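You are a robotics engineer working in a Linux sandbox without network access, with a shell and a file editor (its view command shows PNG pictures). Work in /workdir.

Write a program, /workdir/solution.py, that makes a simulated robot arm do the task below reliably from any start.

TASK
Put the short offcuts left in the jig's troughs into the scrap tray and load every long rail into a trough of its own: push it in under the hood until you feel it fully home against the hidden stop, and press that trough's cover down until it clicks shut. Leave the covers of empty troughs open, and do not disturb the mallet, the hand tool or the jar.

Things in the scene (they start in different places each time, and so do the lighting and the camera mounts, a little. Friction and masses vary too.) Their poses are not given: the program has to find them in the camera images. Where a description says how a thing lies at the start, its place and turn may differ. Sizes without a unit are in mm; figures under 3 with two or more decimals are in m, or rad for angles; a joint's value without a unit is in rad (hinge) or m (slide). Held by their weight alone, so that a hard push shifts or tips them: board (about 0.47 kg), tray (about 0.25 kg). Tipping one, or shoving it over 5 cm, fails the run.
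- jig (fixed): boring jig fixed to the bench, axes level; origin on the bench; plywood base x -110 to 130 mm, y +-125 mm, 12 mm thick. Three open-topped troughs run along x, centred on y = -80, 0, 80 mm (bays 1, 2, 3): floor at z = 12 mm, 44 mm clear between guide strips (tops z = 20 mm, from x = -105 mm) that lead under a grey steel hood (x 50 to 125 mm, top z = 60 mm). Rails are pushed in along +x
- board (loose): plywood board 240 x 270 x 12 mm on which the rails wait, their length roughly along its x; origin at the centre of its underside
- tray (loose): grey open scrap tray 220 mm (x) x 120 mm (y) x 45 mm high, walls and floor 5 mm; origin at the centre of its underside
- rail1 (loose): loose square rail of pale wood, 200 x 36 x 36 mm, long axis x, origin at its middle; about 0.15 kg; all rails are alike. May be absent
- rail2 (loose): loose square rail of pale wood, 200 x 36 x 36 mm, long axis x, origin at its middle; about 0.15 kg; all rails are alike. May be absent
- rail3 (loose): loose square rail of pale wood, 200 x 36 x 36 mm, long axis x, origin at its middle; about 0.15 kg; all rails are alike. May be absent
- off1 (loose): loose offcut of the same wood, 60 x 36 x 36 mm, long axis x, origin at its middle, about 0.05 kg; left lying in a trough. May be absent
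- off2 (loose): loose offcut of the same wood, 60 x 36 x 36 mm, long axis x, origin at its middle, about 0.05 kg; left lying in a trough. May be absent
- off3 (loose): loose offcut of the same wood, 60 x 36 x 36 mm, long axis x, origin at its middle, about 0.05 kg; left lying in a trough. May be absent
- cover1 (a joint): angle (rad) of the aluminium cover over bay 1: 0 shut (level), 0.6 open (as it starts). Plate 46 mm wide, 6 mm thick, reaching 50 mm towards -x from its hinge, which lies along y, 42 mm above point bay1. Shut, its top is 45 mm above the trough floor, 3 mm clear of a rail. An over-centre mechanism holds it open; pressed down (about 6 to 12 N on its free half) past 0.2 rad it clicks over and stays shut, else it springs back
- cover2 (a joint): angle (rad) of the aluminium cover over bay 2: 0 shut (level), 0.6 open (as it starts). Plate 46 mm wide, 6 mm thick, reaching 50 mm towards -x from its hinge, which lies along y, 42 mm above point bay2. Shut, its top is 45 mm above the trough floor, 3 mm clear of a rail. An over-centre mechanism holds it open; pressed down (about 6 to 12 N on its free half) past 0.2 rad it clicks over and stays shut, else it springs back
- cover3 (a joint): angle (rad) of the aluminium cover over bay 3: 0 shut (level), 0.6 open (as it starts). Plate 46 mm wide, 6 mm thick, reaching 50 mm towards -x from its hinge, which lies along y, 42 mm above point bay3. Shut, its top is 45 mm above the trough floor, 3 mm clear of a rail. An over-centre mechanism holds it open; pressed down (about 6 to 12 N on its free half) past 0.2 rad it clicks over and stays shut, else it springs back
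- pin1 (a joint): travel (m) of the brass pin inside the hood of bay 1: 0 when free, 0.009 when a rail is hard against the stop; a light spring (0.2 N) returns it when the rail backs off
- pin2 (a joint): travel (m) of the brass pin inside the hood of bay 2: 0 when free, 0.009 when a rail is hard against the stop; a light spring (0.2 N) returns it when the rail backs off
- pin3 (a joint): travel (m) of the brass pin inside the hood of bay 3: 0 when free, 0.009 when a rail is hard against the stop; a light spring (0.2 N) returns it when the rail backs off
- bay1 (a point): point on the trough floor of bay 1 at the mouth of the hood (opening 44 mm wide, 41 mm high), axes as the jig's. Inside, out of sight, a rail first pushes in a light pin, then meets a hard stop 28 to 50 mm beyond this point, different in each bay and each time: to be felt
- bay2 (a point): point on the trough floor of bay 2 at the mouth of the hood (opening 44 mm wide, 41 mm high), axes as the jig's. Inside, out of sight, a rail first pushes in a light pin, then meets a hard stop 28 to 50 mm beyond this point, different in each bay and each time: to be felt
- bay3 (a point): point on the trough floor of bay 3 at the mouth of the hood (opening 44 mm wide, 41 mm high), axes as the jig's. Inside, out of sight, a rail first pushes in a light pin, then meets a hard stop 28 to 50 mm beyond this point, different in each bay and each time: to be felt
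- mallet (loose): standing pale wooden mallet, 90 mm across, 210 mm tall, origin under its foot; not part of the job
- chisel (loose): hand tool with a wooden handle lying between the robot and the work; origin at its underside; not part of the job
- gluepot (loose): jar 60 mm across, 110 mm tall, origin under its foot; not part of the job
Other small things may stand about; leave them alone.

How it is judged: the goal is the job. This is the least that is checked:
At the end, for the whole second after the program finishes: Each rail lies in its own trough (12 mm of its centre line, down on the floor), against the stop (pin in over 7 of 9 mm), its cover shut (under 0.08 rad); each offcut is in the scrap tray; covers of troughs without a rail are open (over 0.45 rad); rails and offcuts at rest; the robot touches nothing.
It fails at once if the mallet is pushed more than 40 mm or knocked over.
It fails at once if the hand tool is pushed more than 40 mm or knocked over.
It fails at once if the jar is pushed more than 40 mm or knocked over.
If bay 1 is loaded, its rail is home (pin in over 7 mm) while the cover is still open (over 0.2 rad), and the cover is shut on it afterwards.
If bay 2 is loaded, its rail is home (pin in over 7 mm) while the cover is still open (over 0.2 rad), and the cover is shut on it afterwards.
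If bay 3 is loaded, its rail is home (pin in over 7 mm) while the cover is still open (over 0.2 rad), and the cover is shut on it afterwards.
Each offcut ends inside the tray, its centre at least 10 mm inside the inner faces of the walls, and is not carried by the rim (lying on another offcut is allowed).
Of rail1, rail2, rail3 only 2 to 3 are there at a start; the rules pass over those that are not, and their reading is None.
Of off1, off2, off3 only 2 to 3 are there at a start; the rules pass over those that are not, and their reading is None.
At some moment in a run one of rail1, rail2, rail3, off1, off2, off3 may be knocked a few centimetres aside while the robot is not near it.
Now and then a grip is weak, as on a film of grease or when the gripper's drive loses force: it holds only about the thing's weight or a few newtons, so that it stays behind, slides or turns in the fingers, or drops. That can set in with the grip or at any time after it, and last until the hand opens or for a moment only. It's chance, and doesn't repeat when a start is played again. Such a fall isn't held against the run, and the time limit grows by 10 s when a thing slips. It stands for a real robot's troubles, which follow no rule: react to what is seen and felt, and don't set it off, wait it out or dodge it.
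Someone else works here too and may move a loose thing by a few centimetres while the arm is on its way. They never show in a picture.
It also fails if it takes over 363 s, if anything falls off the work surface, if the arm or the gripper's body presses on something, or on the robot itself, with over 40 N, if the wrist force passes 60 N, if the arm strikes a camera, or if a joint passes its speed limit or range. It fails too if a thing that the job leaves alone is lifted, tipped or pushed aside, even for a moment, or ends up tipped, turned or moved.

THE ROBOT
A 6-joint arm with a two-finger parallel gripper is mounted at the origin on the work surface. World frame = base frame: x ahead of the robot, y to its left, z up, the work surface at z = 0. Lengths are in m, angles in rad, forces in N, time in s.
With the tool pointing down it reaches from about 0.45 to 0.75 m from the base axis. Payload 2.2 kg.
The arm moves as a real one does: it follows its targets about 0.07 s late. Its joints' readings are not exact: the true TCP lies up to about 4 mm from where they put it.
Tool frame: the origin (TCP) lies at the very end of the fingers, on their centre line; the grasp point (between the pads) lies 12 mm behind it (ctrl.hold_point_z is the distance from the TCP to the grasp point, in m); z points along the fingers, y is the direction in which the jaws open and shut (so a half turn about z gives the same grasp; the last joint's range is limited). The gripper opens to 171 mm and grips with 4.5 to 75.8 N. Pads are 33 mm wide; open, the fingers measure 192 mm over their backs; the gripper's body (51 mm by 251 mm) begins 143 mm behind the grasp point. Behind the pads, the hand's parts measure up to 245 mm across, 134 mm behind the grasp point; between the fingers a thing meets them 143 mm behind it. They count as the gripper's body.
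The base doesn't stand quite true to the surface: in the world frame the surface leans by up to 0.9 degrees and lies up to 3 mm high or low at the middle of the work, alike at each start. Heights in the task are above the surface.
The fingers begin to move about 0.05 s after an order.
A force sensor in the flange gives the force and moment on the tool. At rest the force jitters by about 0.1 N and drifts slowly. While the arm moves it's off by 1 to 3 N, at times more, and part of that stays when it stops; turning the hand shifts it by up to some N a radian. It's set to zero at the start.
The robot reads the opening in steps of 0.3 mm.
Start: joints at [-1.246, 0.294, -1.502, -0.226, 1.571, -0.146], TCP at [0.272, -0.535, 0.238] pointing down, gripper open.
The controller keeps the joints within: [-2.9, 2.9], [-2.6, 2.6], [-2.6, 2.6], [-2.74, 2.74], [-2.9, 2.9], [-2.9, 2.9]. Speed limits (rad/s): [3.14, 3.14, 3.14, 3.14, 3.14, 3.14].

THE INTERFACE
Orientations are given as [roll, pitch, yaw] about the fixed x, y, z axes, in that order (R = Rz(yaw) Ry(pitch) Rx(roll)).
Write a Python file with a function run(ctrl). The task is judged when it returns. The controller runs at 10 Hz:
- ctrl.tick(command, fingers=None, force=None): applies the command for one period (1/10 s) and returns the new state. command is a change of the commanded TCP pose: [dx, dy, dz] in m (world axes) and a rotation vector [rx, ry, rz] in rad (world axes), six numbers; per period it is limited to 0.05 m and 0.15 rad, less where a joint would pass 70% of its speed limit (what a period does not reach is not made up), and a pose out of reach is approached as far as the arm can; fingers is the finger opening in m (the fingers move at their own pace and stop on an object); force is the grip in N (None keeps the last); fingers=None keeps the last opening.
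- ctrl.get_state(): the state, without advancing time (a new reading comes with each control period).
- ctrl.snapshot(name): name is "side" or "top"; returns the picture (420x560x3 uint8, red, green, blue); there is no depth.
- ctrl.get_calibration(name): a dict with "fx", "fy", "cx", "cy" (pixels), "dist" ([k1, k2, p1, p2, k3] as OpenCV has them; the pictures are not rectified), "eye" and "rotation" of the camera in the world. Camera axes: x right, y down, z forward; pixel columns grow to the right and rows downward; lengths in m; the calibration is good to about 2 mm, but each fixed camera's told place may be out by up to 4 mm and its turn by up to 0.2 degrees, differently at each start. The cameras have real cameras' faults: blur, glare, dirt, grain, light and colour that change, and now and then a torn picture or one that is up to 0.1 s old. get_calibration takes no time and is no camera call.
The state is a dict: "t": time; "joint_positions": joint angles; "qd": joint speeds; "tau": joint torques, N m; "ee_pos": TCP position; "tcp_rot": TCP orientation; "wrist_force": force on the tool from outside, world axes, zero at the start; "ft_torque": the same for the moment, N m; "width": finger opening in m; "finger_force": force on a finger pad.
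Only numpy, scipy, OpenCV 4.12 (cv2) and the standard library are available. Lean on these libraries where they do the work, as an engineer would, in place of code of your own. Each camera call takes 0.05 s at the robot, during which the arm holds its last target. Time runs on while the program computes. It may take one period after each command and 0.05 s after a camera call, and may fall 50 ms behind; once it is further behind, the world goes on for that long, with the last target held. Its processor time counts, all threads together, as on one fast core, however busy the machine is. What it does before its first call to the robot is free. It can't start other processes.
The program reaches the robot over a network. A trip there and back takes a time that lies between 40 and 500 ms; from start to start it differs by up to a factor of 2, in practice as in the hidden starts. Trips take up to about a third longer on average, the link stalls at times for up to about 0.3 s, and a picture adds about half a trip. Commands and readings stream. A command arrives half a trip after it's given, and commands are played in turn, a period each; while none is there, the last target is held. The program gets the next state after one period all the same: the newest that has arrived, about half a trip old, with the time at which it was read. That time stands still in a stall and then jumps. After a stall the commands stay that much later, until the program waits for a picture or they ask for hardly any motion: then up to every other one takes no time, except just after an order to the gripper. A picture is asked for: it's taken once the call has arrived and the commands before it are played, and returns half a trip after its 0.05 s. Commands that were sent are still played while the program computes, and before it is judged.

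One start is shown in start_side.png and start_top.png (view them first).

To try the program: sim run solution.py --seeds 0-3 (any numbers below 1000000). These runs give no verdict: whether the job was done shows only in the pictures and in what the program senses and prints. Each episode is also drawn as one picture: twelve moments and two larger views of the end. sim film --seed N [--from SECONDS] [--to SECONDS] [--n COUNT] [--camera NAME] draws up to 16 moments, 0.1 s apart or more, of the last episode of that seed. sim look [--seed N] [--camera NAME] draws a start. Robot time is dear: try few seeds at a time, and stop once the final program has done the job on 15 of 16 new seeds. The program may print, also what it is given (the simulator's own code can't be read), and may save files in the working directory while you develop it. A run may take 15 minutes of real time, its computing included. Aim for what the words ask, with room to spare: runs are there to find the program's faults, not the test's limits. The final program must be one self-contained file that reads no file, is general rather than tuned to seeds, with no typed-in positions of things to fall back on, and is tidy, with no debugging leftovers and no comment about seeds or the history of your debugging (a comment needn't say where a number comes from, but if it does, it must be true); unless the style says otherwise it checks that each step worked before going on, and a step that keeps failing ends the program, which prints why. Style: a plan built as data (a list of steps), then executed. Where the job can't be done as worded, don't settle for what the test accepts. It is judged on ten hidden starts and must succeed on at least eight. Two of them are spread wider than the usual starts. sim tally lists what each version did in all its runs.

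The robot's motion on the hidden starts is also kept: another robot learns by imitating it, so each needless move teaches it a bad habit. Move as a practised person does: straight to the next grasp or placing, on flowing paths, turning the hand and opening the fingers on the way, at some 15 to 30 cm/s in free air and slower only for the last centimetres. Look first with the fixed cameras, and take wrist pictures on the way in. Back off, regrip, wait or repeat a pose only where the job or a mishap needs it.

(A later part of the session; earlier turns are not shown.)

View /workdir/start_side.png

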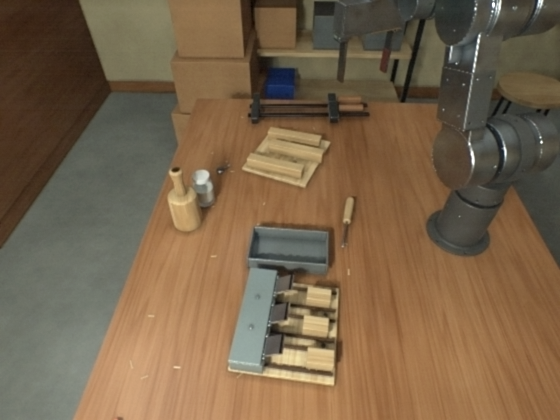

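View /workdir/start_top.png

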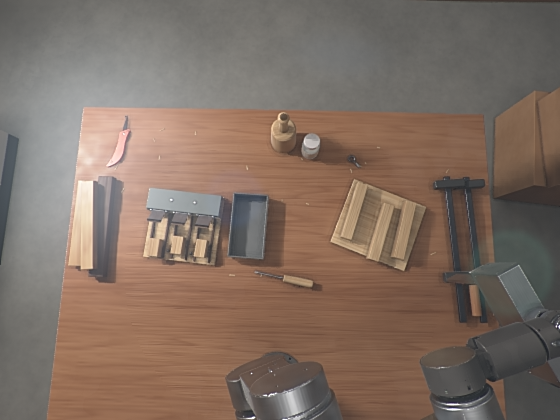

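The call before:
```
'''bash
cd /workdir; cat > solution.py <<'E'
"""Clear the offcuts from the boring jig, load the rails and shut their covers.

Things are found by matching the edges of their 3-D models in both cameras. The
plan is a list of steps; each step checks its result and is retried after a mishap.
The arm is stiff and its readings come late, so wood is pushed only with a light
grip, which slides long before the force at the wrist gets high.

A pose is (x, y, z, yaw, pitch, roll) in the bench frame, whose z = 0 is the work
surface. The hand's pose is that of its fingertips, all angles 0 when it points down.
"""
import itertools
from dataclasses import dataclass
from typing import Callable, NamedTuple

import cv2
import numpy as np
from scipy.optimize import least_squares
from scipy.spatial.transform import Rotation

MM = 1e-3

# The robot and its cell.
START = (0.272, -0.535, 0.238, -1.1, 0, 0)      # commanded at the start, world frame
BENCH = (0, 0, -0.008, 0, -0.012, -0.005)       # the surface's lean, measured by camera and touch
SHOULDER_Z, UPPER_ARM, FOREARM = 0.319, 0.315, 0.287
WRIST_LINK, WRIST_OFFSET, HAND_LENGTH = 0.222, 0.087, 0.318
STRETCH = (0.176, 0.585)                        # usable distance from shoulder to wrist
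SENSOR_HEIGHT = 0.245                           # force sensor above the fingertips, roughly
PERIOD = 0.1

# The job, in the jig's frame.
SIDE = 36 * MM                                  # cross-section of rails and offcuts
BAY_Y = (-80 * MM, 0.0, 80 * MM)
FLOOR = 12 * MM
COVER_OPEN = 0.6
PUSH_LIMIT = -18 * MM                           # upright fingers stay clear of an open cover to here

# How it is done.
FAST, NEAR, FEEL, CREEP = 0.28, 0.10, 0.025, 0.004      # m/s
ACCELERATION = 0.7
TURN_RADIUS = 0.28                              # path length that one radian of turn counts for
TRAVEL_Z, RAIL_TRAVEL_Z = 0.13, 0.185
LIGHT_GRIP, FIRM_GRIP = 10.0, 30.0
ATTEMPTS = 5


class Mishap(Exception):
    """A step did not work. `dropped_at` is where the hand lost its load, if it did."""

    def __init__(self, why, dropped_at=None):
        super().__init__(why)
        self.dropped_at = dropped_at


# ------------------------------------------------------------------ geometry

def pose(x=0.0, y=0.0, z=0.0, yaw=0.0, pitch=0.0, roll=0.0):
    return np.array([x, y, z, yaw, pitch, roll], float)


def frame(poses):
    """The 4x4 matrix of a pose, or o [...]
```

    """The poses with the height and pitch at which a lying piece rests on the bench and the boxes."""
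    cell, origin = 2 * MM, np.array([0.0, -0.8])
    heights = np.zeros((800, 500), np.float32)
    for corners in sorted((b.points() for b in boxes), key=lambda c: c[:, 2].max()):
        outline = cv2.convexHull(np.round((corners[:, :2] - origin) / cell).astype(np.int32))
        cv2.fillConvexPoly(heights, outline, float(corners[:, 2].max()))
    along = np.linspace(-1, 1, round(shape.length / 0.01) | 1) * (shape.length / 2 - 8 * MM)
    heights = cv2.dilate(heights, np.ones((3, 3)))
    cos, sin = np.cos(poses[:, 3]), np.sin(poses[:, 3])
    profile = 0
    for across in (-11 * MM, 0, 11 * MM):
        x = (poses[:, 0] - origin[0] + np.outer(along, cos) - across * sin) / cell
        y = (poses[:, 1] - origin[1] + np.outer(along, sin) + across * cos) / cell
        profile = np.maximum(profile, heights[np.clip(y + 0.5, 0, 799).astype(int), np.clip(x + 0.5, 0, 499).astype(int)])
    slopes = spread(0.56, 0.04)
    centres = np.array([(profile - np.float32(s * along[:, None])).max(0) + abs(s) * MM for s in slopes])
    result = poses.copy()
    result[:, 4] = -np.arctan(slopes[centres.argmin(0)])
    result[:, 2] = centres.min(0) + SIDE / 2 / np.cos(result[:, 4])
    return result


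# -------------------------------------------------------------------- vision

class Camera:
    """A fixed camera, and the edge and surface maps of its latest picture."""

    def __init__(self, name, calibration):
        c = calibration
        self.name = name
        self.lens = np.array([[c["fx"], 0, c["cx"]], [0, c["fy"], c["cy"]], [0, 0, 1]])
        self.rectify = cv2.initUndistortRectifyMap(self.lens, np.asarray(c["dist"], float), None,
                                                   self.lens, (560, 420), cv2.CV_32FC1)
        self.frame = frame(inverse(BENCH)) @ frame([*c["eye"], *c["rotation"][::-1]])
        self.sharp = self.soft = self.surface = None

    @property
    def eye(self):
        return self.frame[:3, 3]

    @property
    def projection(self):
        return self.lens @ np.linalg.inv(self.frame)[:3]

    def project(self, points):
        rays = local(self.frame, points) @ self.lens.T
        return rays[..., :2] / rays[..., 2:]

    def develop(self, pictures, arm):
        """Make the maps, blank where the arm is. An edge is a vector at twice its gradient's angle."""
        image = cv2.remap(np.mean(pictures, 0, dtype=np.float32), *self.rectify, cv2.INTER_CUBIC,
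                          borderMode=cv2.BORDER_REPLICATE)
        image = cv2.log(cv2.GaussianBlur(np.maximum(image, 0), (0, 0), 0.7) + 15)
        image = cv2.transform(image, np.float32([[1 / 3, 1 / 3, 1 / 3], [3, -3, 0], [0.75, 0.75, -1.5]]))
        gx, gy = cv2.Sobel(image, -1, 1, 0, scale=1 / 8), cv2.Sobel(image, -1, 0, 1, scale=1 / 8)
        xx, yy, xy = (cv2.transform(a * b, np.ones((1, 3))) for a, b in ((gx, gx), (gy, gy), (gx, gy)))
        energy = xx + yy + 1e-9
        grain = 0.01 + 2 * np.sqrt(np.median(energy[120:320:3, 130:430:3]))
        strength = np.log1p(energy / grain ** 2)
        strength = strength / (2 + strength / 2)
        edges = cv2.merge([(xx - yy) / energy * strength, 2 * xy / energy * strength])
        light = image[..., 0] - cv2.blur(image[..., 0], (25, 25))
        light = np.clip(light / (np.sqrt(np.abs(cv2.blur(light ** 2, (41, 41)))) + 0.02), -2, 1)
        self.surface = np.dstack([edges, strength, light])
        for part in arm:
            outline = cv2.convexHull(np.round(self.project(part.points())).astype(np.int32))
            for layer in (edges, self.surface):
                cv2.fillConvexPoly(layer, outline, (0, 0, 0, 0))
        texture = 0.7 * cv2.GaussianBlur(edges, (0, 0), 4)
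        self.sharp, self.soft = edges - texture, cv2.GaussianBlur(edges, (0, 0), 1.2) - texture

    def discount(self, things):
        """Fade the edges that these things explain, so that they don't pass for wood."""
        known, boxes = np.zeros_like(self.sharp), boxes_of(things)
        for thing in things:
            matrix, shape = frame(thing.pose), thing.shape
            seen = ~hidden(transform(matrix, shape.points), self.eye, boxes)
            a, b = (self.project(transform(matrix, (shape.points + s * shape.along)[seen])) for s in (-0.5, 0.5))
            angles = 2 * np.arctan2(*(b - a).T[::-1])
            for start, end, angle in zip((a * 16).astype(int), (b * 16).astype(int), angles):
                cv2.line(known, start, end, (-np.cos(angle), -np.sin(angle)), 2, shift=4)
        known = cv2.GaussianBlur(known, (0, 0), 0.7)
        for edges in (self.sharp, self.soft):
            edges -= 0.8 * np.maximum(cv2.transform(edges * known, np.ones((1, 2))), 0)[..., None] * known

    def sample(self, layer, frames, points, along):
        """Per frame and sample: the map's values, its edge along the sample, the length in pixels."""
        to_image = np.float32(self.projection @ frames).transpose(1, 0, 2)
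        at = to_image @ np.float32(np.c_[points, np.ones(len(points))].T)
        step = to_image[..., :3] @ np.float32(along.T)
        u, v = at[0] / at[2], at[1] / at[2]
        du, dv = (step[0] - u * step[2]) / at[2], (step[1] - v * step[2]) / at[2]
        square = du * du + dv * dv + 1e-9
        values = cv2.remap(layer, u, v, cv2.INTER_LINEAR)
        return values, (values[..., 0] * (dv * dv - du * du) - values[..., 1] * 2 * du * dv) / square, np.sqrt(square)

    def view_of(self, thing, boxes):
        """The share of a thing's outline that the boxes leave in sight."""
        matrix = frame(thing.pose)
        points, _, weights = thing.shape.edges(local(matrix, self.eye))
        return np.average(~hidden(transform(matrix, points), self.eye, boxes), weights=weights)


class Matcher:
    """Scores how well poses of a shape, all much like `near`, agree with the pictures."""

    def __init__(self, cameras, shape, near, blockers=(), stride=1):
        self.shape, self.edges, self.faces = shape, [], []
        matrix = frame(near)
        for camera in cameras:
            eye = local(matrix, camera.eye)
            kinds = [(self.edges, shape.edges(eye))]
            if isinstance(shape, Timber):
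                kinds.append((self.faces, shape.faces(eye)))
            for store, samples in kinds:
                points, along, weights = (a[::stride] for a in samples)
                seen = np.float32(~hidden(transform(matrix, points), camera.eye, blockers))
                store.append((camera, points, along, np.float32(weights) * seen, seen))

    def __call__(self, poses, coarse=False):
        frames, shape = frame(np.atleast_2d(poses)), self.shape
        outline, outline_length, surface, surface_length = 0, 0, 0, 1e-6
        for camera, points, along, weights, seen in self.edges:
            _, edge, length = camera.sample(camera.soft if coarse else camera.sharp, frames, points, along)
            outline += (edge * length) @ weights
            outline_length += length @ (0.3 + 0.7 * seen)
        for camera, points, along, weights, _ in self.faces:
            values, edge, length = camera.sample(camera.surface, frames, points, along)
            across, light = (values[..., 2] - edge) / 2, values[..., 3]
            fit = shape.bright * np.maximum(light, 0) + shape.dark * np.minimum(light, 0) - shape.cross_grain * across
            surface += (fit * length) @ weights
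            surface_length += length @ weights
        return outline / outline_length + surface / surface_length


class Match(NamedTuple):
    score: float
    pose: np.ndarray


def refine(cameras, shape, start, blockers=(), free=(1, 1, 0, 1, 0, 0)):
    """Climb from `start` to the best match nearby, changing the coordinates marked in `free`."""
    matcher = Matcher(cameras, shape, start, blockers)
    moves = np.array(list(itertools.product(*[(0, -1, 1) if f else (0,) for f in free])))
    moves = moves / (1, 1, 1, shape.radius, shape.radius, SIDE)
    best, step = start, 2 * MM
    for _ in range(12):
        scores = matcher(best + moves * step)
        best = best + moves[scores.argmax()] * step
        step /= 1 if scores.argmax() else 2
        if step < 0.2 * MM:
            break
    return Match(scores.max(), best)


def apart(shape, poses, other):
    """Roughly how far the shape's ends are shifted between poses."""
    difference = poses - other
    turn = (difference[..., 3] + np.pi / 2) % np.pi - np.pi / 2
    return np.hypot(np.linalg.norm(difference[..., :3], axis=-1), 0.6 * shape.radius * turn)


def search(cameras, shape, poses, blockers=(), stride=2, tries=6):
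    """The best match: a rough score for all the poses, then the most promising ones refined."""
    scores = np.empty(len(poses))
    alike = np.round(poses[:, [1, 3, 4]] / (0.3, 0.3, 1.0)) @ (1, 100, 10000)
    for key in np.unique(alike):
        group = np.flatnonzero(alike == key)
        matcher = Matcher(cameras, shape, poses[group].mean(0), stride=stride)
        for chunk in np.array_split(group, len(group) // 1000 + 1):
            scores[chunk] = matcher(poses[chunk], coarse=True)
    matches = []
    for _ in range(tries):
        start = poses[scores.argmax()]
        scores[apart(shape, poses, start) < 11 * MM] = -np.inf
        matches.append(refine(cameras, shape, start, blockers))
    return max(matches, key=lambda match: match.score)


def reconcile(cameras, things):
    """Move the cameras, as little as their told errors suggest, until they agree on the things."""
    marks = []
    for thing in things:
        fits = [refine([camera], thing.shape, thing.pose, free=(1, 1, 0, 0, 0, 0)) for camera in cameras]
        z = thing.shape.points[:, 2].mean()
        rays = [local(camera.frame, [*fit.pose[:2], z]) for camera, fit in zip(cameras, fits)]
        marks.append((rays, z, np.clip(min(fit.score for fit in fits) / 0.25, 0, 1) ** 2))

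    def moved(errors):
        errors = errors.reshape(2, 6) * np.repeat([2 * MM, np.radians(0.1)], 3)
        return [camera.frame @ frame(error) for camera, error in zip(cameras, errors)]

    def residuals(errors):
        result, frames = [errors], moved(errors)
        for rays, z, trust in marks:
            a, b = (transform(f, ray * (z - f[2, 3]) / (f[2, :3] @ ray)) for f, ray in zip(frames, rays))
            result.append(trust * (a - b)[:2] / MM)
        return np.concatenate(result)

    errors = least_squares(residuals, np.zeros(12), loss="soft_l1", f_scale=2, ftol=1e-3).x
    for camera, matrix in zip(cameras, moved(errors)):
        camera.frame = matrix


# ----------------------------------------------------------------------- arm

class Leg(NamedTuple):
    """A stretch of a path, up to `goal`, where the corner is rounded off over `blend`."""
    goal: np.ndarray
    speed: float = FAST
    blend: float = 0.05
    opening: float = None       # the fingers set off for this opening as the leg begins


def trajectory(start, legs):
    """One pose and leg for each control period: rounded corners, smooth start and stop."""
    scale = np.repeat([1, TURN_RADIUS], 3)
    corners = [start] + [leg.goal for leg in legs]
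    lengths = [np.linalg.norm((b - a) * scale) + 1e-9 for a, b in zip(corners, corners[1:])]
    u = np.linspace(0, 1, 41)[1:, None]
    path, owners = [start[None]], [0]
    for i, leg in enumerate(legs):
        enter = leave = leg.goal
        if i + 1 < len(legs):
            room = np.linalg.norm((leg.goal - path[-1][-1]) * scale)
            enter = leg.goal + (corners[i] - leg.goal) * min(leg.blend, room) / lengths[i]
            leave = leg.goal + (corners[i + 2] - leg.goal) * min(leg.blend / lengths[i + 1], 0.6)
        path += [path[-1][-1] * (1 - u) + enter * u, (1 - u) ** 2 * enter + 2 * u * (1 - u) * leg.goal + u ** 2 * leave]
        owners += [i] * 60 + [min(i + 1, len(legs) - 1)] * 20
    path = np.vstack(path)
    steps = np.linalg.norm(np.diff(path, axis=0) * scale, axis=1) + 1e-12
    gain = 2 * ACCELERATION * np.r_[0, np.cumsum(steps)]
    limit = np.r_[0, [legs[i].speed ** 2 for i in owners[1:-1]], 0]
    speeding_up = np.minimum.accumulate(limit - gain) + gain
    slowing_down = np.minimum.accumulate((limit + gain)[::-1])[::-1] - gain
    speeds = np.sqrt(np.maximum(np.minimum(speeding_up, slowing_down), 1e-10))
    times = np.r_[0, np.cumsum(2 * steps / (speeds[1:] + speeds[:-1]))]
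    for t in np.linspace(0, times[-1], int(np.ceil(times[-1] / PERIOD)) + 1)[1:]:
        yield np.array([np.interp(t, times, column) for column in path.T]), legs[owners[np.searchsorted(times, t)]]


class Arm:
    """The robot, commanded and read in the bench frame."""

    def __init__(self, ctrl):
        self.ctrl = ctrl
        self.state = ctrl.get_state()
        self.target = compose(inverse(BENCH), START)
        self.opening = self.state["width"]
        self.grip = LIGHT_GRIP
        self.holding = False
        self.ordered = (None, None)
        self.zero = np.zeros(6)

    @property
    def hand(self):
        """The measured pose of the hand."""
        tool = compose([*self.state["ee_pos"], *self.state["tcp_rot"][::-1]], pose(roll=np.pi))
        return compose(inverse(BENCH), tool)

    def tare(self):
        self.zero = np.r_[self.state["wrist_force"], self.state["ft_torque"]]

    def load(self):
        """Force, and moment about the fingertips, since the last tare; level axes turned with the hand."""
        wrench = np.r_[self.state["wrist_force"], self.state["ft_torque"]] - self.zero
        force, moment = wrench.reshape(2, 3) @ frame(pose(yaw=self.target[3]))[:3, :3]
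        return force, moment + np.cross([0, 0, SENSOR_HEIGHT], force)

    @property
    def force(self):
        return self.load()[0]

    def tick(self, target=None):
        """One control period. Raises a mishap if the load has left the fingers."""
        target = self.target if target is None else target
        old, new = frame(BENCH) @ frame(self.target), frame(BENCH) @ frame(target)
        turn = Rotation.from_matrix(new[:3, :3] @ old[:3, :3].T).as_rotvec()
        order = (self.opening, self.grip)
        self.state = self.ctrl.tick(np.r_[new[:3, 3] - old[:3, 3], turn], *(() if order == self.ordered else order))
        self.target, self.ordered = target, order
        if self.holding and self.state["width"] < SIDE - 6 * MM:
            self.holding = False
            raise Mishap("it slipped out of the fingers", dropped_at=self.hand)

    def move(self, *legs, until=None):
        """Follow the legs. With `until`, stop as soon as that holds, and say whether it did."""
        for target, leg in trajectory(self.target, legs):
            if leg.opening is not None:
                self.opening = leg.opening
            read_at = self.state["t"]
            self.tick(target)
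            if until:
                self.wait(lambda: self.state["t"] > read_at, 0.5)
                if until():
                    return True
        return False

    def wait(self, condition, timeout):
        for _ in range(round(timeout / PERIOD)):
            if condition():
                return True
            self.tick()
        return condition()

    def settle(self):
        """Hold until the readings have caught up with the commands."""
        for count in range(10):
            before = self.state
            self.tick()
            if count and self.state["t"] > before["t"] and np.linalg.norm(self.state["ee_pos"] - before["ee_pos"]) < 1.2 * MM:
                return

    def close(self):
        """Grip lightly, and check that there is a piece of wood between the fingers."""
        self.opening, self.grip = SIDE / 2, LIGHT_GRIP
        for _ in range(20):
            before = self.state
            self.tick()
            still = self.state["t"] > before["t"] and abs(self.state["width"] - before["width"]) < MM
            pressing = self.state["finger_force"] > LIGHT_GRIP / 2
            if self.state["width"] < SIDE - 6 * MM:
                break
            if pressing and (still or self.state["width"] < SIDE + 0.7 * MM):
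                self.holding = True
                return
        raise Mishap("the fingers closed on nothing", dropped_at=self.hand)

    def release(self, opening):
        self.holding, self.opening = False, opening
        if not self.wait(lambda: self.state["width"] > min(opening - MM, SIDE + 3 * MM), 2.0):
            raise Mishap("the fingers did not open")


# --------------------------------------------------------------------- scene

class Scene:
    """What is known of the things on the bench, kept up to date from the cameras."""

    PRESENT = {RAIL: 0.075, OFFCUT: 0.12}       # least score of a piece that is really there

    def __init__(self, ctrl, arm):
        self.ctrl, self.arm = ctrl, arm
        self.cameras = [Camera(name, ctrl.get_calibration(name)) for name in ("top", "side")]
        self.covers = [COVER_OPEN] * 3
        self.pieces = []
        self.photograph(self.cameras, count=2)

        fixtures = []
        for name, shape, turn, stride in (("jig", jig_shape(self.covers), 0.5, 6), ("tray", TRAY, 0.5, 3),
                                          ("board", BOARD, 0.78, 3)):
            poses = grid(pose(0.58), 0.22, 0.52, 11 * MM, spread(turn, 0.07))
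            for other in fixtures:
                poses = poses[np.linalg.norm(poses[:, :2] - other.pose[:2], axis=1) > 0.17]
            fixtures.append(self.locate(name, shape, poses, stride))
        reconcile(self.cameras, fixtures)
        for thing in fixtures:
            thing.pose = refine(self.cameras, thing.shape, thing.pose).pose
            self.note_clarity(thing)
        self.jig, self.tray, self.board = self.fixtures = fixtures
        self.mallet = self.locate("mallet", MALLET, grid(pose(0.65), 0.3, 0.5, 8 * MM, [0]), 2)

        for camera in self.cameras:
            camera.discount(self.fixtures)
        self.discover(OFFCUT, at_least=2)
        self.discover(RAIL, at_least=2)

    def locate(self, name, shape, poses, stride):
        match = search(self.cameras, shape, poses, stride=stride, tries=4)
        if match.score < 0.1:
            raise Mishap(f"the {name} is not to be seen")
        return Thing(name, shape, match.pose)

    def photograph(self, cameras, count=1):
        pictures = [[self.ctrl.snapshot(camera.name) for camera in cameras] for _ in range(count)]
        self.arm.state = self.ctrl.get_state()
        arm = arm_boxes(self.arm.target, self.arm.state["width"])
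        for camera, own in zip(cameras, zip(*pictures)):
            camera.develop(own, arm)

    def note_clarity(self, thing, blockers=()):
        thing.clarity = {camera: max(Matcher([camera], thing.shape, thing.pose, blockers)(thing.pose)[0], 0.01)
                         for camera in self.cameras}

    def solids(self, without=()):
        """The boxes of everything that a piece can lie on or be hidden by."""
        return boxes_of(thing for thing in self.fixtures + self.pieces if thing not in without)

    def waiting(self, shape):
        return [piece for piece in self.pieces if piece.shape is shape and not piece.done]

    def in_jig(self, p):
        return compose(self.jig.pose, p)

    def discover(self, shape, at_least=0):
        """Add the pieces not yet known: rails on the board, or offcuts in the troughs."""
        if shape is RAIL:
            poses = grid(self.board.pose, 0.07, 0.13, 6 * MM, spread(0.66, 0.06))
        else:
            poses = np.vstack([grid(self.in_jig(pose(-0.055, y)), 0.045, 3 * MM, 3 * MM, [0]) for y in BAY_Y])
        poses[:, 2] = FLOOR + SIDE / 2
        for count in range(sum(piece.shape is shape for piece in self.pieces), 3):
            for other in self.pieces:
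                offset = np.abs(local(frame(other.pose), poses[:, :3]))
                width = SIDE + np.abs(np.sin(poses[:, 3] - other.pose[3])) * shape.length / 4
                poses = poses[(offset[:, 1] > width) | (offset[:, 0] > 0.15)]
            if not len(poses):
                return
            solids = self.solids()
            match = search(self.cameras, shape, poses, solids)
            if count >= at_least and match.score < self.PRESENT[shape]:
                return
            piece = Thing(f"{'rail' if shape is RAIL else 'offcut'} {count + 1}", shape, match.pose)
            self.note_clarity(piece, solids)
            self.pieces.append(piece)

    def views(self, thing, hand, opening):
        """The share of a thing that each camera sees past the arm."""
        arm = arm_boxes(hand, opening)
        return {camera: camera.view_of(thing, arm) for camera in self.cameras}

    def confirm(self, thing):
        """Check, with one picture if that will do, that a thing still is where it was."""
        views = self.views(thing, self.arm.target, self.arm.state["width"])
        shape, solids = thing.shape, self.solids(without=[thing])
        poses = grid(thing.pose, 0.05, 0.05, 7 * MM, spread(0.4, 8 * MM / shape.radius))
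        if thing in self.pieces:
            poses = resting(shape, poses, solids)
        used = []
        for camera in sorted(self.cameras, key=lambda c: -views[c] ** 3 * thing.clarity[c]):
            self.photograph([camera])
            if thing in self.pieces:
                camera.discount(self.fixtures)
            used.append(camera)
            here = Matcher(used, shape, thing.pose, solids)(thing.pose + grid(pose(), 2 * MM, 2 * MM, MM, [0])).max()
            best = search(used, shape, poses, solids, tries=2)
            expected = np.mean([thing.clarity[c] * views[c] for c in used])
            unrivalled = apart(shape, best.pose, thing.pose) < 6 * MM or here > 0.92 * best.score
            if unrivalled and here > (0.45 if len(used) == 1 else 0.3) * expected:
                return
        raise Mishap(f"{thing.name} is not where it was")

    def review(self, dropped=None, dropped_at=None):
        """Find the loose things anew after a mishap; `dropped` fell near `dropped_at`."""
        self.photograph(self.cameras, count=2)
        for thing in (self.tray, self.board, self.mallet):
            yaws = [0] if thing is self.mallet else spread(0.42, 0.06)
            thing.pose = search(self.cameras, thing.shape, grid(thing.pose, 0.07, 0.07, 7 * MM, yaws), tries=2).pose
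            self.note_clarity(thing)
        for camera in self.cameras:
            camera.discount(self.fixtures)
        unplaced = sorted((piece for piece in self.pieces if not piece.done),
                          key=lambda piece: (piece is dropped, -self.steadiness(piece)))
        while unplaced:
            piece, solids = unplaced[0], self.solids(without=unplaced)
            self.find_again(piece, solids, dropped_at if piece is dropped else None)
            unplaced.remove(piece)

    def steadiness(self, piece):
        """How well a piece matches at its old place, compared with when it was found."""
        score = Matcher(self.cameras, piece.shape, piece.pose, self.solids(without=[piece]))(piece.pose)[0]
        return score / np.mean(list(piece.clarity.values()))

    def find_again(self, piece, solids, dropped_at):
        shape = piece.shape
        turn = 7 * MM / shape.radius
        poses = grid(piece.pose, 0.06, 0.06, 5 * MM, spread(0.7 if shape is RAIL else np.pi / 2, turn))
        if dropped_at is not None:
            poses = np.vstack([poses, grid(dropped_at, 0.15, 0.15, 7 * MM, spread(np.pi / 2, turn))])
        poses = resting(shape, poses, solids)
        if shape is OFFCUT and dropped_at is not None:
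            on_end = poses[poses[:, 4] == 0] + pose(z=(shape.length - SIDE) / 2, pitch=1.57)
            poses = np.vstack([poses, on_end])
        match = search(self.cameras, shape, poses, solids, tries=12)
        askew = refine(self.cameras, shape, match.pose, solids, free=(1,) * 6)
        if askew.score > 1.3 * match.score:
            match = askew
        piece.pose = match.pose
        self.note_clarity(piece, solids)

    def droop(self, rail, grip):
        """How far the rail has swung down between the pads; `grip` is the hand's pose on the rail."""
        pads = pose(z=11 * MM)
        on_pads = inverse(compose(grip, pads))
        swings = [(angle, slide) for angle in np.arange(0, 1.5, 0.04) for slide in (0, 0.01, 0.02, 0.03)]
        pivot = frame(self.arm.target) @ frame(pads)
        poses = [pose_of(pivot @ frame(pose(pitch=angle)) @ frame(on_pads) @ frame(pose(slide))) for angle, slide in swings]
        views = self.views(Thing(rail.name, RAIL, poses[0]), self.arm.target, SIDE)
        used = []
        for camera in sorted(self.cameras, key=lambda c: -views[c]):
            self.photograph([camera])
            used.append(camera)
            shifts = grid(pose(), 3 * MM, 3 * MM, 3 * MM, [0])
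            scores = np.concatenate([
                Matcher(used, RAIL, group[len(group) // 2])((group[:, None] + shifts).reshape(-1, 6))
                for group in np.array_split(np.array(poses), 5)])
            angle, slide = swings[scores.argmax() // len(shifts)]
            if angle < 0.25:
                return 0.0, 0.0
        return angle, slide

    def cover_is_shut(self, bay):
        shut, lifted = (self.in_jig(cover_pose(bay, angle)) for angle in (0, COVER_OPEN))
        shifts = grid(pose(), 2 * MM, 2 * MM, 2 * MM, [0])
        return (Matcher(self.cameras, COVER, shut)(shut + shifts).max()
                > Matcher(self.cameras, COVER, lifted)(lifted + shifts).max())


# ----------------------------------------------------------------------- job

class Step(NamedTuple):
    what: str
    action: Callable
    piece: Thing = None
    bay: int = None


class Grasp(NamedTuple):
    room: float                 # least gap around the open fingers
    hand: np.ndarray
    opening: float


class Job:
    def __init__(self, ctrl):
        self.arm = Arm(ctrl)
        self.scene = Scene(ctrl, self.arm)
        self.felt_y = 0.0       # how far beside the place where they were seen the troughs are felt
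        self.loaded = set()

    # ---- planning

    def plan(self):
        """The steps that are still to do."""
        scene, steps = self.scene, []
        for offcut in sorted(scene.waiting(OFFCUT), key=lambda o: np.linalg.norm(o.pose[:2] - self.arm.target[:2])):
            steps.append(Step(f"put {offcut.name} in the tray", self.scrap, offcut))
        bays = sorted(set(range(3)) - self.loaded, key=lambda bay: (
            self.rail_grip(bay)[4], np.linalg.norm(self.in_bay(bay, pose())[:2] - scene.board.pose[:2])))
        rails, taken = scene.waiting(RAIL), []
        for bay in bays[:len(rails)]:
            rail = max((r for r in rails if r not in taken), key=lambda r: (
                min(self.grasp(r, self.rail_grip(bay), taken).room, 12 * MM),
                -np.linalg.norm(r.pose[:2] - scene.jig.pose[:2])))
            taken.append(rail)
            steps.append(Step(f"load {rail.name} into bay {bay + 1}", self.load, rail, bay))
            steps.append(Step(f"shut cover {bay + 1}", self.shut, bay=bay))
        return steps

    def in_bay(self, bay, p):
        """A pose given from the point on the bench under a trough's centre line at the jig's x = 0."""
        return self.scene.in_jig(p + pose(y=BAY_Y[bay] + self.felt_y))

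    def rail_grip(self, bay):
        """The hand's pose on a rail: far enough back to clear the open cover, leaning only for reach."""
        for lean in np.arange(0, 0.41, 0.04):
            grip = pose(-30 * MM - 62 * MM * np.tan(lean), z=-5 * MM + 16.5 * MM * np.sin(lean), pitch=lean)
            if all(in_reach(self.holding_rail(bay, grip, *at)) for at in ((-8 * MM, 26 * MM), (28 * MM, 0))):
                break
        return grip

    def holding_rail(self, bay, grip, front, lift, droop=0.0):
        """The hand's pose that has the rail's lower front edge at x = `front`, `lift` above the floor."""
        edge = self.in_bay(bay, pose(front, z=FLOOR + lift, pitch=droop))
        return compose(edge, grip + pose(-RAIL.length / 2, z=SIDE / 2))

    def upright(self, piece):
        """A piece's pose without roll, told from the end that points most nearly as the jig does."""
        x, y, z, yaw, pitch, _ = piece.pose
        half_turns = round((yaw - self.scene.jig.pose[3]) / np.pi)
        return pose(x, y, z, yaw - half_turns * np.pi, pitch * (-1) ** half_turns)

    def grasp(self, piece, grip, gone=()):
        """The grasp with the hand at `grip` on a piece, opened so that it has most room on the way down."""
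        hand = compose(self.upright(piece), grip)
        others = [b for b in self.scene.solids(without=[piece, *gone]) + self.scene.mallet.boxes
                  if b.points()[:, 2].max() > hand[2] - 3 * MM - 16.5 * MM * abs(np.sin(hand[4]))]
        options = []
        for opening in np.arange(44, 73, 2) * MM:
            points = np.vstack([b.points((5, 3, 16)) for b in placed(finger_boxes(opening), hand)])
            options.append(Grasp(min(clearance(points, others), (opening - SIDE) / 2), hand, opening))
        return max(options, key=lambda grasp: grasp.room)

    def offcut_grasp(self, offcut):
        """The plainest grasp on an offcut that is in reach and has room for the fingers."""
        centre = self.upright(offcut)
        on_end = abs(centre[4]) > np.pi / 4
        top = centre[2] + (OFFCUT.length if on_end else SIDE) / 2
        options = []
        for depth, shift in itertools.product((21 * MM, 14 * MM), (0, -12 * MM, 12 * MM, -24 * MM, 24 * MM)):
            for lean in sorted(spread(0.4, 0.04), key=abs):
                hand = compose(pose(*centre[:2], top - depth, centre[3]),
                               pose(shift, z=16.5 * MM * abs(np.sin(lean)), pitch=lean))
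                if in_reach(hand):
                    break
            options.append(self.grasp(offcut, compose(inverse(centre), hand)))
            if options[-1].room > 7 * MM:
                break
        return max(options, key=lambda grasp: grasp.room)

    def mallet_gap(self, hand, load=()):
        """Distance from the hand, and from a load given in its frame, to the mallet."""
        parts = placed([HAND_BODY, *finger_boxes(SIDE), *load], hand)
        points = np.vstack([b.points(np.ceil(b.half / 0.015).astype(int) + 1) for b in parts])
        return clearance(points, self.scene.mallet.boxes)

    def tray_place(self, held):
        """The hand's pose that has the offcut, at `held` in it, just over a free place in the tray."""
        tray, load = self.scene.tray, placed(OFFCUT.boxes, held)
        scrapped = [piece for piece in self.scene.pieces if piece.shape is OFFCUT and piece.done]
        total = len(scrapped) + len(self.scene.waiting(OFFCUT))
        x = ((-67 * MM, 0, 67 * MM) if total > 2 else (-55 * MM, 25 * MM))[len(scrapped)]
        level = self.arm.target[4]
        spots = [(x, 5 * MM, lean) for lean in level - np.arange(0, 0.5, 0.05)]
        spots += [(x, 5 * MM, lean) for lean in level + np.arange(0.05, 0.4, 0.05)]
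        for x, floor, lean in spots + [(-33 * MM, 5 * MM + SIDE, level)]:
            hand = compose(tray.pose, pose(pitch=lean))
            corners = placed(load, hand)[0].points()
            hand[:2] += transform(frame(tray.pose), [x, 0, 0])[:2] - corners.mean(0)[:2]
            hand[2] += floor + 3 * MM - corners[:, 2].min()
            if in_reach(hand) and self.mallet_gap(hand) > 15 * MM:
                return hand
        raise Mishap("there is no safe way into the tray")

    def route(self, goal, height, load=(), opening=None):
        """Legs up to `height` and across to above `goal`, bent round the mallet and the robot's base."""
        start, end = at_height(self.arm.target, max(height, self.arm.target[2])), at_height(goal, height)
        nearest = min(0.42, np.hypot(*start[:2]), np.hypot(*end[:2])) - 5 * MM
        for bend in sorted(spread(0.24, 0.04), key=abs):
            via = (start + end) / 2 + pose(bend)
            curve = [(1 - u) ** 2 * start + 2 * u * (1 - u) * via + u ** 2 * end for u in np.linspace(0.1, 0.9, 13)]
            close = [p for p in curve if np.linalg.norm(p[:2] - self.scene.mallet.pose[:2]) < 0.25]
            if all(np.hypot(*p[:2]) > nearest for p in curve) and all(self.mallet_gap(p, load) > 0.03 for p in close):
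                break
        else:
            bend = 0
        legs = [Leg(start, blend=0.6 * (start[2] - self.arm.target[2]))] if start[2] > self.arm.target[2] + MM else []
        if bend:
            legs.append(Leg(via, blend=1.0, opening=opening))
        return legs + [Leg(end, opening=opening)]

    # ---- actions

    def pick(self, piece, grasp):
        """Go to a piece, check on the way in that it has not been moved, and close the fingers on it."""
        arm, scene = self.arm, self.scene
        if grasp.room < 2 * MM or not in_reach(grasp.hand):
            raise Mishap(f"the fingers can't get at {piece.name}")
        height = max(TRAVEL_Z, grasp.hand[2] + 0.07)
        above = at_height(grasp.hand, height)
        back = (arm.target - above) * pose(1, 1) / max(np.linalg.norm((arm.target - above)[:2]), 0.12)
        lookouts = [above + back * distance for distance in (0, 0.03, 0.06, 0.09, 0.12)]
        lookouts += [above + back * 0.06 + pose(x) for x in (0.04, 0.08)]
        lookout = max(lookouts, key=lambda p: min(max(scene.views(piece, p, grasp.opening).values()), 0.8))
        arm.move(*self.route(lookout, height, opening=grasp.opening))
        scene.confirm(piece)
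        arm.wait(lambda: abs(arm.state["width"] - grasp.opening) < 5 * MM, 1.0)
        arm.tare()

        top = piece.boxes[0].points()[:, 2].max()
        way_in = [Leg(at_height(above, height - 0.01), blend=0.04), Leg(at_height(above, top + 8 * MM))]
        if grasp.room < 5 * MM:
            arm.move(*way_in, Leg(at_height(above, top + 3 * MM), NEAR))
            if arm.move(Leg(at_height(above, top - 4 * MM), CREEP), until=lambda: arm.force[2] > 3):
                raise Mishap(f"a finger came down on something beside {piece.name}")
            way_in = []
        arm.move(*way_in, Leg(grasp.hand, NEAR))
        arm.close()

    def centre_on(self, offcut):
        """If closing has jammed the offcut against something, give way; in a trough, learn from it."""
        arm, jig = self.arm, self.scene.jig
        start = arm.target
        for _ in range(3):
            excess, sideways = arm.state["width"] - SIDE, arm.force[1]
            if abs(sideways) < 4:
                break
            shift = np.sign(sideways) * (np.clip(excess / 2, 0, 5 * MM) + 3 * MM)
            arm.move(Leg(compose(arm.target, pose(y=shift)), FEEL))
            arm.settle()
        _, y, z, yaw, _, _ = compose(inverse(jig.pose), self.upright(offcut))
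        trough = min(BAY_Y, key=lambda centre: abs(centre - y))
        if arm.target is not start and abs(y - trough) < 6 * MM and z < FLOOR + SIDE / 2 + 2 * MM and abs(yaw) < 0.15:
            hand_y, start_y = (local(frame(jig.pose), p[:3])[1] for p in (arm.target, start))
            self.felt_y = hand_y - trough + np.sign(hand_y - start_y) * 1.5 * MM

    def scrap(self, step):
        arm, scene, offcut = self.arm, self.scene, step.piece
        if not arm.holding:
            self.pick(offcut, self.offcut_grasp(offcut))
            self.held = compose(inverse(arm.target), self.upright(offcut))
            self.centre_on(offcut)
            arm.grip = FIRM_GRIP
        place = self.tray_place(self.held)
        arm.move(*self.route(place, TRAVEL_Z + place[2] - 0.02, placed(OFFCUT.boxes, self.held)))
        scene.confirm(scene.tray)
        arm.tare()
        blocked = arm.move(Leg(place + pose(z=0.05)), Leg(place, NEAR), until=lambda: arm.force[2] > 8)
        if blocked and arm.hand[2] > place[2] + 0.015:
            raise Mishap("it came down on something in the tray")
        offcut.pose, offcut.done = compose(place - pose(z=3 * MM), self.held), True
        arm.release(SIDE + 14 * MM)

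    def load(self, step):
        arm, rail, bay = self.arm, step.piece, step.bay
        grip = self.rail_grip(bay)
        self.pick(rail, self.grasp(rail, grip))
        arm.grip = FIRM_GRIP
        arm.move(*self.route(self.holding_rail(bay, grip, -10 * MM, 0), RAIL_TRAVEL_Z, placed(RAIL.boxes, inverse(grip))))
        droop, slide = self.scene.droop(rail, grip)
        arm.tare()
        self.lay_in(bay, grip - pose(slide), droop)
        rail.pose = self.in_bay(bay, pose(30 * MM - RAIL.length / 2, z=FLOOR + SIDE / 2))
        front = self.push_home(bay, grip - pose(slide))
        rail.pose, rail.done = self.in_bay(bay, pose(front - RAIL.length / 2, z=FLOOR + SIDE / 2)), True
        self.loaded.add(bay)
        arm.release(SIDE + 14 * MM)

    def regrip(self, *legs):
        """Let go, so that the rail lies flat in its trough, and grip it again at the end of the legs."""
        self.arm.release(SIDE + 16 * MM)
        if legs:
            self.arm.move(*legs)
        self.arm.settle()
        self.arm.tare()
        self.arm.close()

    def lay_in(self, bay, grip, droop):
        """Bring the rail's nose in under the open cover and lower it between the guide strips."""
        arm = self.arm

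        def at(front, lift):
            return self.holding_rail(bay, grip, front * MM, lift * MM)

        def touching():
            return arm.force[2] > 6

        if droop:
            print(f"  the rail hangs {np.degrees(droop):.0f} degrees down: levelling it on the trough floor")
            arm.grip = LIGHT_GRIP / 2
            arm.move(*self.levelling(bay, grip, droop), Leg(at(28, 11), NEAR / 2))
        else:
            arm.grip = LIGHT_GRIP
            if arm.move(Leg(at(-9, 50)), Leg(at(-8, 26), NEAR, 0.015), Leg(at(28, 11), NEAR),
                        until=lambda: np.linalg.norm(arm.force) > 12):
                raise Mishap("the rail met something above the trough")
        arm.grip, sidestep, bumped = LIGHT_GRIP, 5 * MM, False
        for _ in range(5):
            if not arm.move(Leg(at(31, 1), FEEL), until=touching):
                arm.wait(lambda: touching() or arm.hand[2] < at(31, 3)[2], 0.6)
            if not touching() or arm.hand[2] < at(31, 4)[2]:
                if bumped or droop:
                    self.regrip(Leg(at(31, 0), FEEL))
                return
            side = -np.sign(arm.load()[1][0])
            sidestep = side * abs(sidestep) * (0.6 if bumped and side * sidestep < 0 else 1)
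            print("  the rail came down on a guide strip: moving over")
            lifted, bumped = at(28, 11), True
            self.felt_y += sidestep
            arm.move(Leg(lifted, NEAR, 2 * MM), Leg(at(28, 11), NEAR))
            arm.settle()
        raise Mishap("the rail does not go down into the trough")

    def levelling(self, bay, grip, droop):
        """Legs that set a drooping rail's nose on the trough floor and swing it level between the pads."""
        pads = pose(z=11 * MM)
        legs = []
        for angle in np.linspace(droop, 0.15, 8):
            swung = compose(compose(grip, pads), compose(pose(pitch=-angle), -pads))
            front = np.interp(angle, (0.1, 0.7), (25 * MM, -40 * MM))
            legs.append(Leg(self.holding_rail(bay, swung, front, -MM, angle), NEAR / 2, 0.01))
        return [Leg(at_height(legs[0].goal, self.arm.target[2]), NEAR, 0.01)] + legs

    def push_home(self, bay, grip):
        """Slide the rail along its trough until the stop is felt; returns the x of its front end."""
        arm = self.arm
        ahead = RAIL.length / 2 - grip[0]
        limit = PUSH_LIMIT - 62 * MM * np.tan(grip[4])
        axes = frame(self.scene.jig.pose)

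        def hand_x(p):
            return local(axes, p[:3])[0]

        def shifted(x=0.0, y=0.0, z=0.0):
            return arm.target + pose(*axes[:3, :3] @ (x, y, z))

        def to(x):
            return shifted(x - hand_x(arm.target))

        def resisted():
            return np.any(np.abs(arm.force) > 8)

        regrips = 0
        for _ in range(20):
            free_run = min(70 * MM - ahead, limit)
            legs = [Leg(to(free_run), 0.06)] if free_run > hand_x(arm.target) else []
            arm.move(*legs, Leg(to(limit), FEEL), until=resisted)
            front = hand_x(arm.hand) + ahead
            arm.settle()
            back, sideways, up = arm.force * (-1, 1, 1)
            if back > 7 and back > 0.9 * (abs(sideways) + abs(up)):
                if front > 66 * MM:
                    return min(front, 100 * MM)
                print("  the rail caught at the mouth of the hood: letting it settle")
                arm.move(Leg(shifted(-15 * MM), NEAR))
            elif max(abs(sideways), abs(up)) > 5:
                give = np.sign([sideways, up]) * (np.abs([sideways, up]) > 5) * (1.5 * MM, 0.8 * MM)
                self.felt_y += give[0]
                arm.move(Leg(shifted(0, *give), FEEL))
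                arm.settle()
                continue
            elif hand_x(arm.target) < limit - MM:
                continue
            else:
                print("  no stop felt: gripping the rail again further back")
            regrips += 1
            if regrips > 3:
                break
            x = min(hand_x(arm.target), limit - 55 * MM)
            ahead += hand_x(arm.target) - x
            self.regrip(Leg(to(x), NEAR))
        raise Mishap("the rail does not go home against its stop")

    def shut(self, step):
        """Press the cover's free edge down along its arc, past the click but short of the rail."""
        arm, bay = self.arm, step.bay

        def on_edge(angle):
            x, _, z = transform(frame(cover_pose(bay, angle)), [-50 * MM, 0, 3 * MM])
            return self.in_bay(bay, pose(1.2 * x - 2 * MM, z=z))

        above = on_edge(COVER_OPEN) + pose(z=0.018)
        if arm.target[2] < above[2]:
            clear = at_height(arm.target, FLOOR + SIDE + 6 * MM)
            legs = [Leg(clear), Leg(at_height(clear, above[2]), blend=0.012, opening=14 * MM)]
        else:
            legs = self.route(above, TRAVEL_Z, opening=14 * MM)
        pushes = []

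        def overloaded():
            pushes.append(arm.force[2])
            return arm.hand[2] > FLOOR + SIDE + 10 * MM and pushes[-1] > 30

        arc = [Leg(on_edge(angle), 0.04, 0.005) for angle in (0.45, 0.3, 0.09)]
        arm.move(*legs, Leg(above, blend=0.012), Leg(on_edge(COVER_OPEN) + pose(z=2 * MM), NEAR, 0.005), *arc,
                 until=overloaded)
        clicked = arm.wait(lambda: not overloaded() and arm.hand[2] < on_edge(0.14)[2] and pushes[-1] < max(pushes[-8:]) - 2, 0.6)
        arm.move(Leg(at_height(arm.target, TRAVEL_Z)))
        if not clicked:
            self.scene.photograph(self.scene.cameras)
            if not self.scene.cover_is_shut(bay):
                raise Mishap("the cover did not click shut")
        self.scene.covers[bay] = 0.0
        self.scene.jig.shape = jig_shape(self.scene.covers)

    def recover(self, step, mishap):
        """Get the hand out of the cameras' way and find the loose things again."""
        arm, scene = self.arm, self.scene
        if arm.holding and step.piece.shape is RAIL:
            arm.release(SIDE + 14 * MM)
            mishap.dropped_at = arm.hand
        focus = scene.tray if arm.holding else step.piece or scene.jig
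        spot = focus.pose if mishap.dropped_at is None else mishap.dropped_at
        area = Thing("area", BOARD, pose(*spot[:2], SIDE))
        start = pose(*arm.target[:2], RAIL_TRAVEL_Z, *arm.target[3:])
        options = [p for p in start + grid(pose(), 0.18, 0.3, 0.06, [0])
                   if in_reach(p) and 0.42 < np.hypot(*p[:2]) < 0.65 and p[0] > 0.25]
        aside = max(options, key=lambda p: sum(scene.views(area, p, SIDE).values()) - np.linalg.norm(p - start))
        arm.move(*self.route(aside, RAIL_TRAVEL_Z))
        scene.review(step.piece, mishap.dropped_at)

    def execute(self, steps):
        for step in steps:
            print(step.what)
            for attempt in range(1, ATTEMPTS + 1):
                try:
                    step.action(step)
                    break
                except Mishap as mishap:
                    print(f"  attempt {attempt}: {mishap}")
                    if attempt == ATTEMPTS:
                        raise Mishap(f"could not {step.what}: {mishap}") from mishap
                    self.recover(step, mishap)


def run(ctrl):
    cv2.setNumThreads(1)
    try:
        job = Job(ctrl)
        job.execute(job.plan())
        print("done")
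    except Mishap as mishap:
        print(f"stopped: {mishap}")
E
cat > harness.py <<'E'

# ---- development harness
import pickle as _pk, builtins as _b
_run=run
class _C:
    def __init__(s,c): s.c=c; s.log=[]; s.pics=[]; s.msgs=[]; s.cal={n:c.get_calibration(n) for n in('top','side')}; s.t=0; s.job=None
    def get_state(s): return s.c.get_state()
    def get_calibration(s,n): return s.cal[n]
    def snapshot(s,n):
        im=s.c.snapshot(n); a=s.job.arm; sc=getattr(s.job,'scene',None)
        s.pics.append((s.t,n,im,a.target.copy(),a.state['width'],[(t.name,t.pose.copy(),t.done) for t in sc.fixtures+[sc.mallet]+sc.pieces] if sc else None)); return im
    def tick(s,cmd,f=None,g=None):
        cmd,f,g=_inject(s,cmd,f,g)
        st=s.c.tick(cmd,f,g); s.t=st['t']; s.log.append((st,s.job.arm.target.copy(),s.job.arm.zero,f,g)); return st
def _inject(s,cmd,f,g): return cmd,f,g
def print(*a):
    _b.print('%.1f'%_c.t,*a); _c.msgs.append((len(_c.log),' '.join(map(str,a))))
_ji=Job.__init__
def _init(s,c):
    c.job=s; _ji(s,c); sc=s.scene
    print(' | '.join('%s %s %s'%(t.name,t.pose[[0,1,3]].round(3),np.round(list((t.clarity or {}).values()),2)) for t in sc.fixtures+[sc.mallet]+sc.pieces))
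Job.__init__=_init
_rv=Scene.review
def _rev(s,*a,**k):
    old={t:t.pose.copy() for t in s.fixtures+s.pieces}; r=_rv(s,*a,**k)
    for t,p in old.items():
        if apart(t.shape,t.pose,p)>.004: print('    #moved',t.name,p.round(3),t.pose.round(3),np.round(list(t.clarity.values()),2))
    return r
Scene.review=_rev
_ph=Job.push_home
def _p(s,*a):
    r=_ph(s,*a); print('    #home %.0f'%(r*1e3),s.arm.force.round(1),'felt_y %.1f lean %.2f'%(s.felt_y*1e3,a[1][4])); return r
Job.push_home=_p
def run(ctrl):
    global _c
    np.set_printoptions(suppress=True,linewidth=250)
    _c=_C(ctrl); k='%.6f'%_c.cal['top']['eye'][0]; _b.print('key',k)
    def dump():
        sc=getattr(_c.job,'scene',None)
        _pk.dump(dict(log=_c.log,pics=_c.pics,cal=_c.cal,msgs=_c.msgs,frames=sc and [c.frame for c in sc.cameras],jig=sc and sc.jig.pose),open('runs/k_%s.pkl'%k,'wb'))
    try:
        _run(_c); _c.snapshot('top'); _c.snapshot('side')
    finally: dump()
E
mkdir -p runs; cat > go.sh <<'E'
#!/bin/bash
# go.sh seeds [extra.py]
cat solution.py harness.py $2 > dbg.py; sim run dbg.py --seeds $1 > last.log; cat last.log >> all.log
python3 - <<'P'
import re,os
for s,k in re.findall(r'^seed (\d+):.*?key (\S+)',open('last.log').read(),re.S|re.M):
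    if os.path.exists(f'runs/k_{k}.pkl'): os.rename(f'runs/k_{k}.pkl',f'runs/s{s}.pkl')
P
grep -v -e '^    key' -e 'printed:' last.log
E
chmod +x go.sh; cat > off.py <<'E'
import os; os.environ['OPENBLAS_NUM_THREADS']='1'
import pickle,time,sys; from solution import *; import solution
cv2.setNumThreads(1); np.set_printoptions(precision=2,suppress=True,linewidth=200)
class F:
    def __init__(s,d,k=0): s.d=d; s.i={'top':k,'side':k}
    def get_calibration(s,n): return s.d[n][0]
    def get_state(s): return dict(width=.171,t=0)
    def snapshot(s,n): s.i[n]+=1; return s.d[n][1][(s.i[n]-1)%len(s.d[n][1])]
if __name__=='__main__':
  gt=pickle.load(open('gt2.pkl','rb')); _s=solution.search; rec=[]
  def sr(c,sh,*a,**k): m=_s(c,sh,*a,**k); rec.append((sh,m.score)); return m
  solution.search=sr
  for s in range(20):
    rec.clear(); t=time.time(); j=Job(F(pickle.load(open(f'data/s{s}.pkl','rb')))); t1=time.time(); pl=j.plan(); sc=j.scene
    e=[min(apart(p.shape,p.pose,g) for g in gt[s][2]+gt[s][3])*1e3 for p in sc.pieces]
    print(s,'%.2f %.2f'%(t1-t,time.time()-t1),len(gt[s][3]),np.array([b for a,b in rec if a is OFFCUT]),len(gt[s][2]),np.array([b for a,b in rec if a is RAIL]),np.round(e),'M',sc.mallet.pose[:2],np.array([b for a,b in rec if a is MALLET]),[round(float(j.rail_grip(b)[4]),2) for b in range(3)],[round(j.grasp(x.piece,j.rail_grip(x.bay)).room*1e3) for x in pl if x.action==j.load])
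E
python3 off.py
```

```text
0 1.33 0.09 3 [0.34 0.28 0.26] 3 [0.29 0.25 0.22] [1. 2. 1. 2. 1. 1.] M [0.8  0.15] [0.49] [0.0, 0.0, 0.0] [18, 16, 15]
1 1.25 0.05 2 [0.36 0.26 0.14] 2 [0.23 0.23 0.01] [ 2.  2. 78.  0.  1.] M [0.81 0.09] [0.39] [0.0, 0.0, 0.04] [17, 18]
2 1.23 0.04 2 [0.34 0.21 0.15] 2 [0.34 0.19 0.05] [ 1.  2. 65.  1.  2.] M [0.76 0.03] [0.43] [0.0, 0.0, 0.0] [17, 18]
3 1.27 0.09 2 [0.35 0.33 0.18] 3 [0.3  0.28 0.27] [ 1.  2. 75.  1.  0.  2.] M [0.79 0.02] [0.51] [0.0, 0.0, 0.0] [18, 18, 18]
4 1.24 0.09 2 [0.27 0.23 0.16] 3 [0.3  0.26 0.19] [ 5.  2. 93.  6.  2.  1.] M [0.75 0.05] [0.41] [0.0, 0.0, 0.0] [15, 16, 18]
5 1.21 0.04 2 [0.4  0.29 0.22] 2 [0.32 0.2  0.04] [ 1.  1. 73.  0.  1.] M [0.84 0.08] [0.44] [0.0, 0.0, 0.08] [18, 18]
6 1.26 0.09 3 [0.34 0.33 0.31] 3 [0.34 0.31 0.26] [1. 2. 1. 1. 0. 1.] M [0.73 0.05] [0.32] [0.0, 0.0, 0.0] [18, 18, 18]
7 1.26 0.09 3 [0.34 0.29 0.27] 3 [0.46 0.33 0.29] [1. 1. 2. 0. 1. 0.] M [0.78 0.06] [0.49] [0.0, 0.0, 0.0] [16, 18, 18]
8 1.15 0.09 2 [0.38 0.34 0.16] 3 [0.3  0.29 0.29] [ 1.  1. 93.  3.  0.  2.] M [0.8  0.02] [0.48] [0.0, 0.0, 0.0] [18, 16, 16]
9 1.26 0.09 2 [0.35 0.24 0.16] 3 [0.27 0.22 0.21] [ 2.  1. 80.  1.  1.  1.] M [0.76 0.05] [0.31] [0.0, 0.0, 0.0] [18, 18, 18]
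10 1.24 0.09 3 [0.33 0.27 0.27] 3 [0.23 0.2  0.15] [2. 1. 1. 1. 5. 1.] M [0.81 0.03] [0.37] [0.0, 0.0, 0.0] [18, 16, 17]
11 1.19 0.08 2 [0.31 0.29 0.06] 3 [0.38 0.29 0.24] [3. 0. 1. 1. 1.] M [0.76 0.01] [0.47] [0.0, 0.0, 0.0] [18, 15, 15]
12 1.24 0.09 3 [0.33 0.3  0.24] 3 [0.35 0.28 0.26] [1. 1. 1. 0. 0. 1.] M [0.79 0.03] [0.42] [0.0, 0.0, 0.08] [18, 15, 13]
13 1.23 0.05 2 [0.33 0.25 0.17] 2 [ 0.28  0.26 -0.03] [ 6.  2. 79.  1.  0.] M [0.79 0.03] [0.35] [0.0, 0.04, 0.2] [18, 18]
14 1.20 0.09 3 [0.4  0.26 0.26] 3 [0.34 0.28 0.19] [1. 4. 2. 0. 0. 2.] M [0.83 0.09] [0.31] [0.0, 0.0, 0.0] [18, 17, 17]
15 1.19 0.09 3 [0.34 0.34 0.16] 3 [0.29 0.27 0.18] [1. 1. 1. 1. 1. 1.] M [0.8  0.08] [0.39] [0.0, 0.0, 0.0] [16, 16, 18]
16 1.31 0.04 3 [0.31 0.3  0.26] 2 [0.29 0.27 0.02] [1. 3. 1. 0. 1.] M [0.76 0.06] [0.34] [0.0, 0.0, 0.0] [18, 18]
17 1.21 0.09 3 [0.29 0.27 0.27] 3 [0.28 0.2  0.17] [3. 2. 1. 1. 1. 1.] M [0.79 0.08] [0.4] [0.0, 0.0, 0.0] [13, 13, 18]
18 1.16 0.09 3 [0.3  0.28 0.24] 3 [0.25 0.25 0.25] [2. 1. 1. 1. 1. 0.] M [0.76 0.11] [0.36] [0.0, 0.0, 0.08] [18, 18, 18]
19 1.11 0.09 2 [0.26 0.22 0.2 ] 3 [0.33 0.3  0.22] [ 1.  2. 81.  1.  0.  0.] M [0.8  0.06] [0.38] [0.0, 0.0, 0.0] [18, 18, 18]
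```

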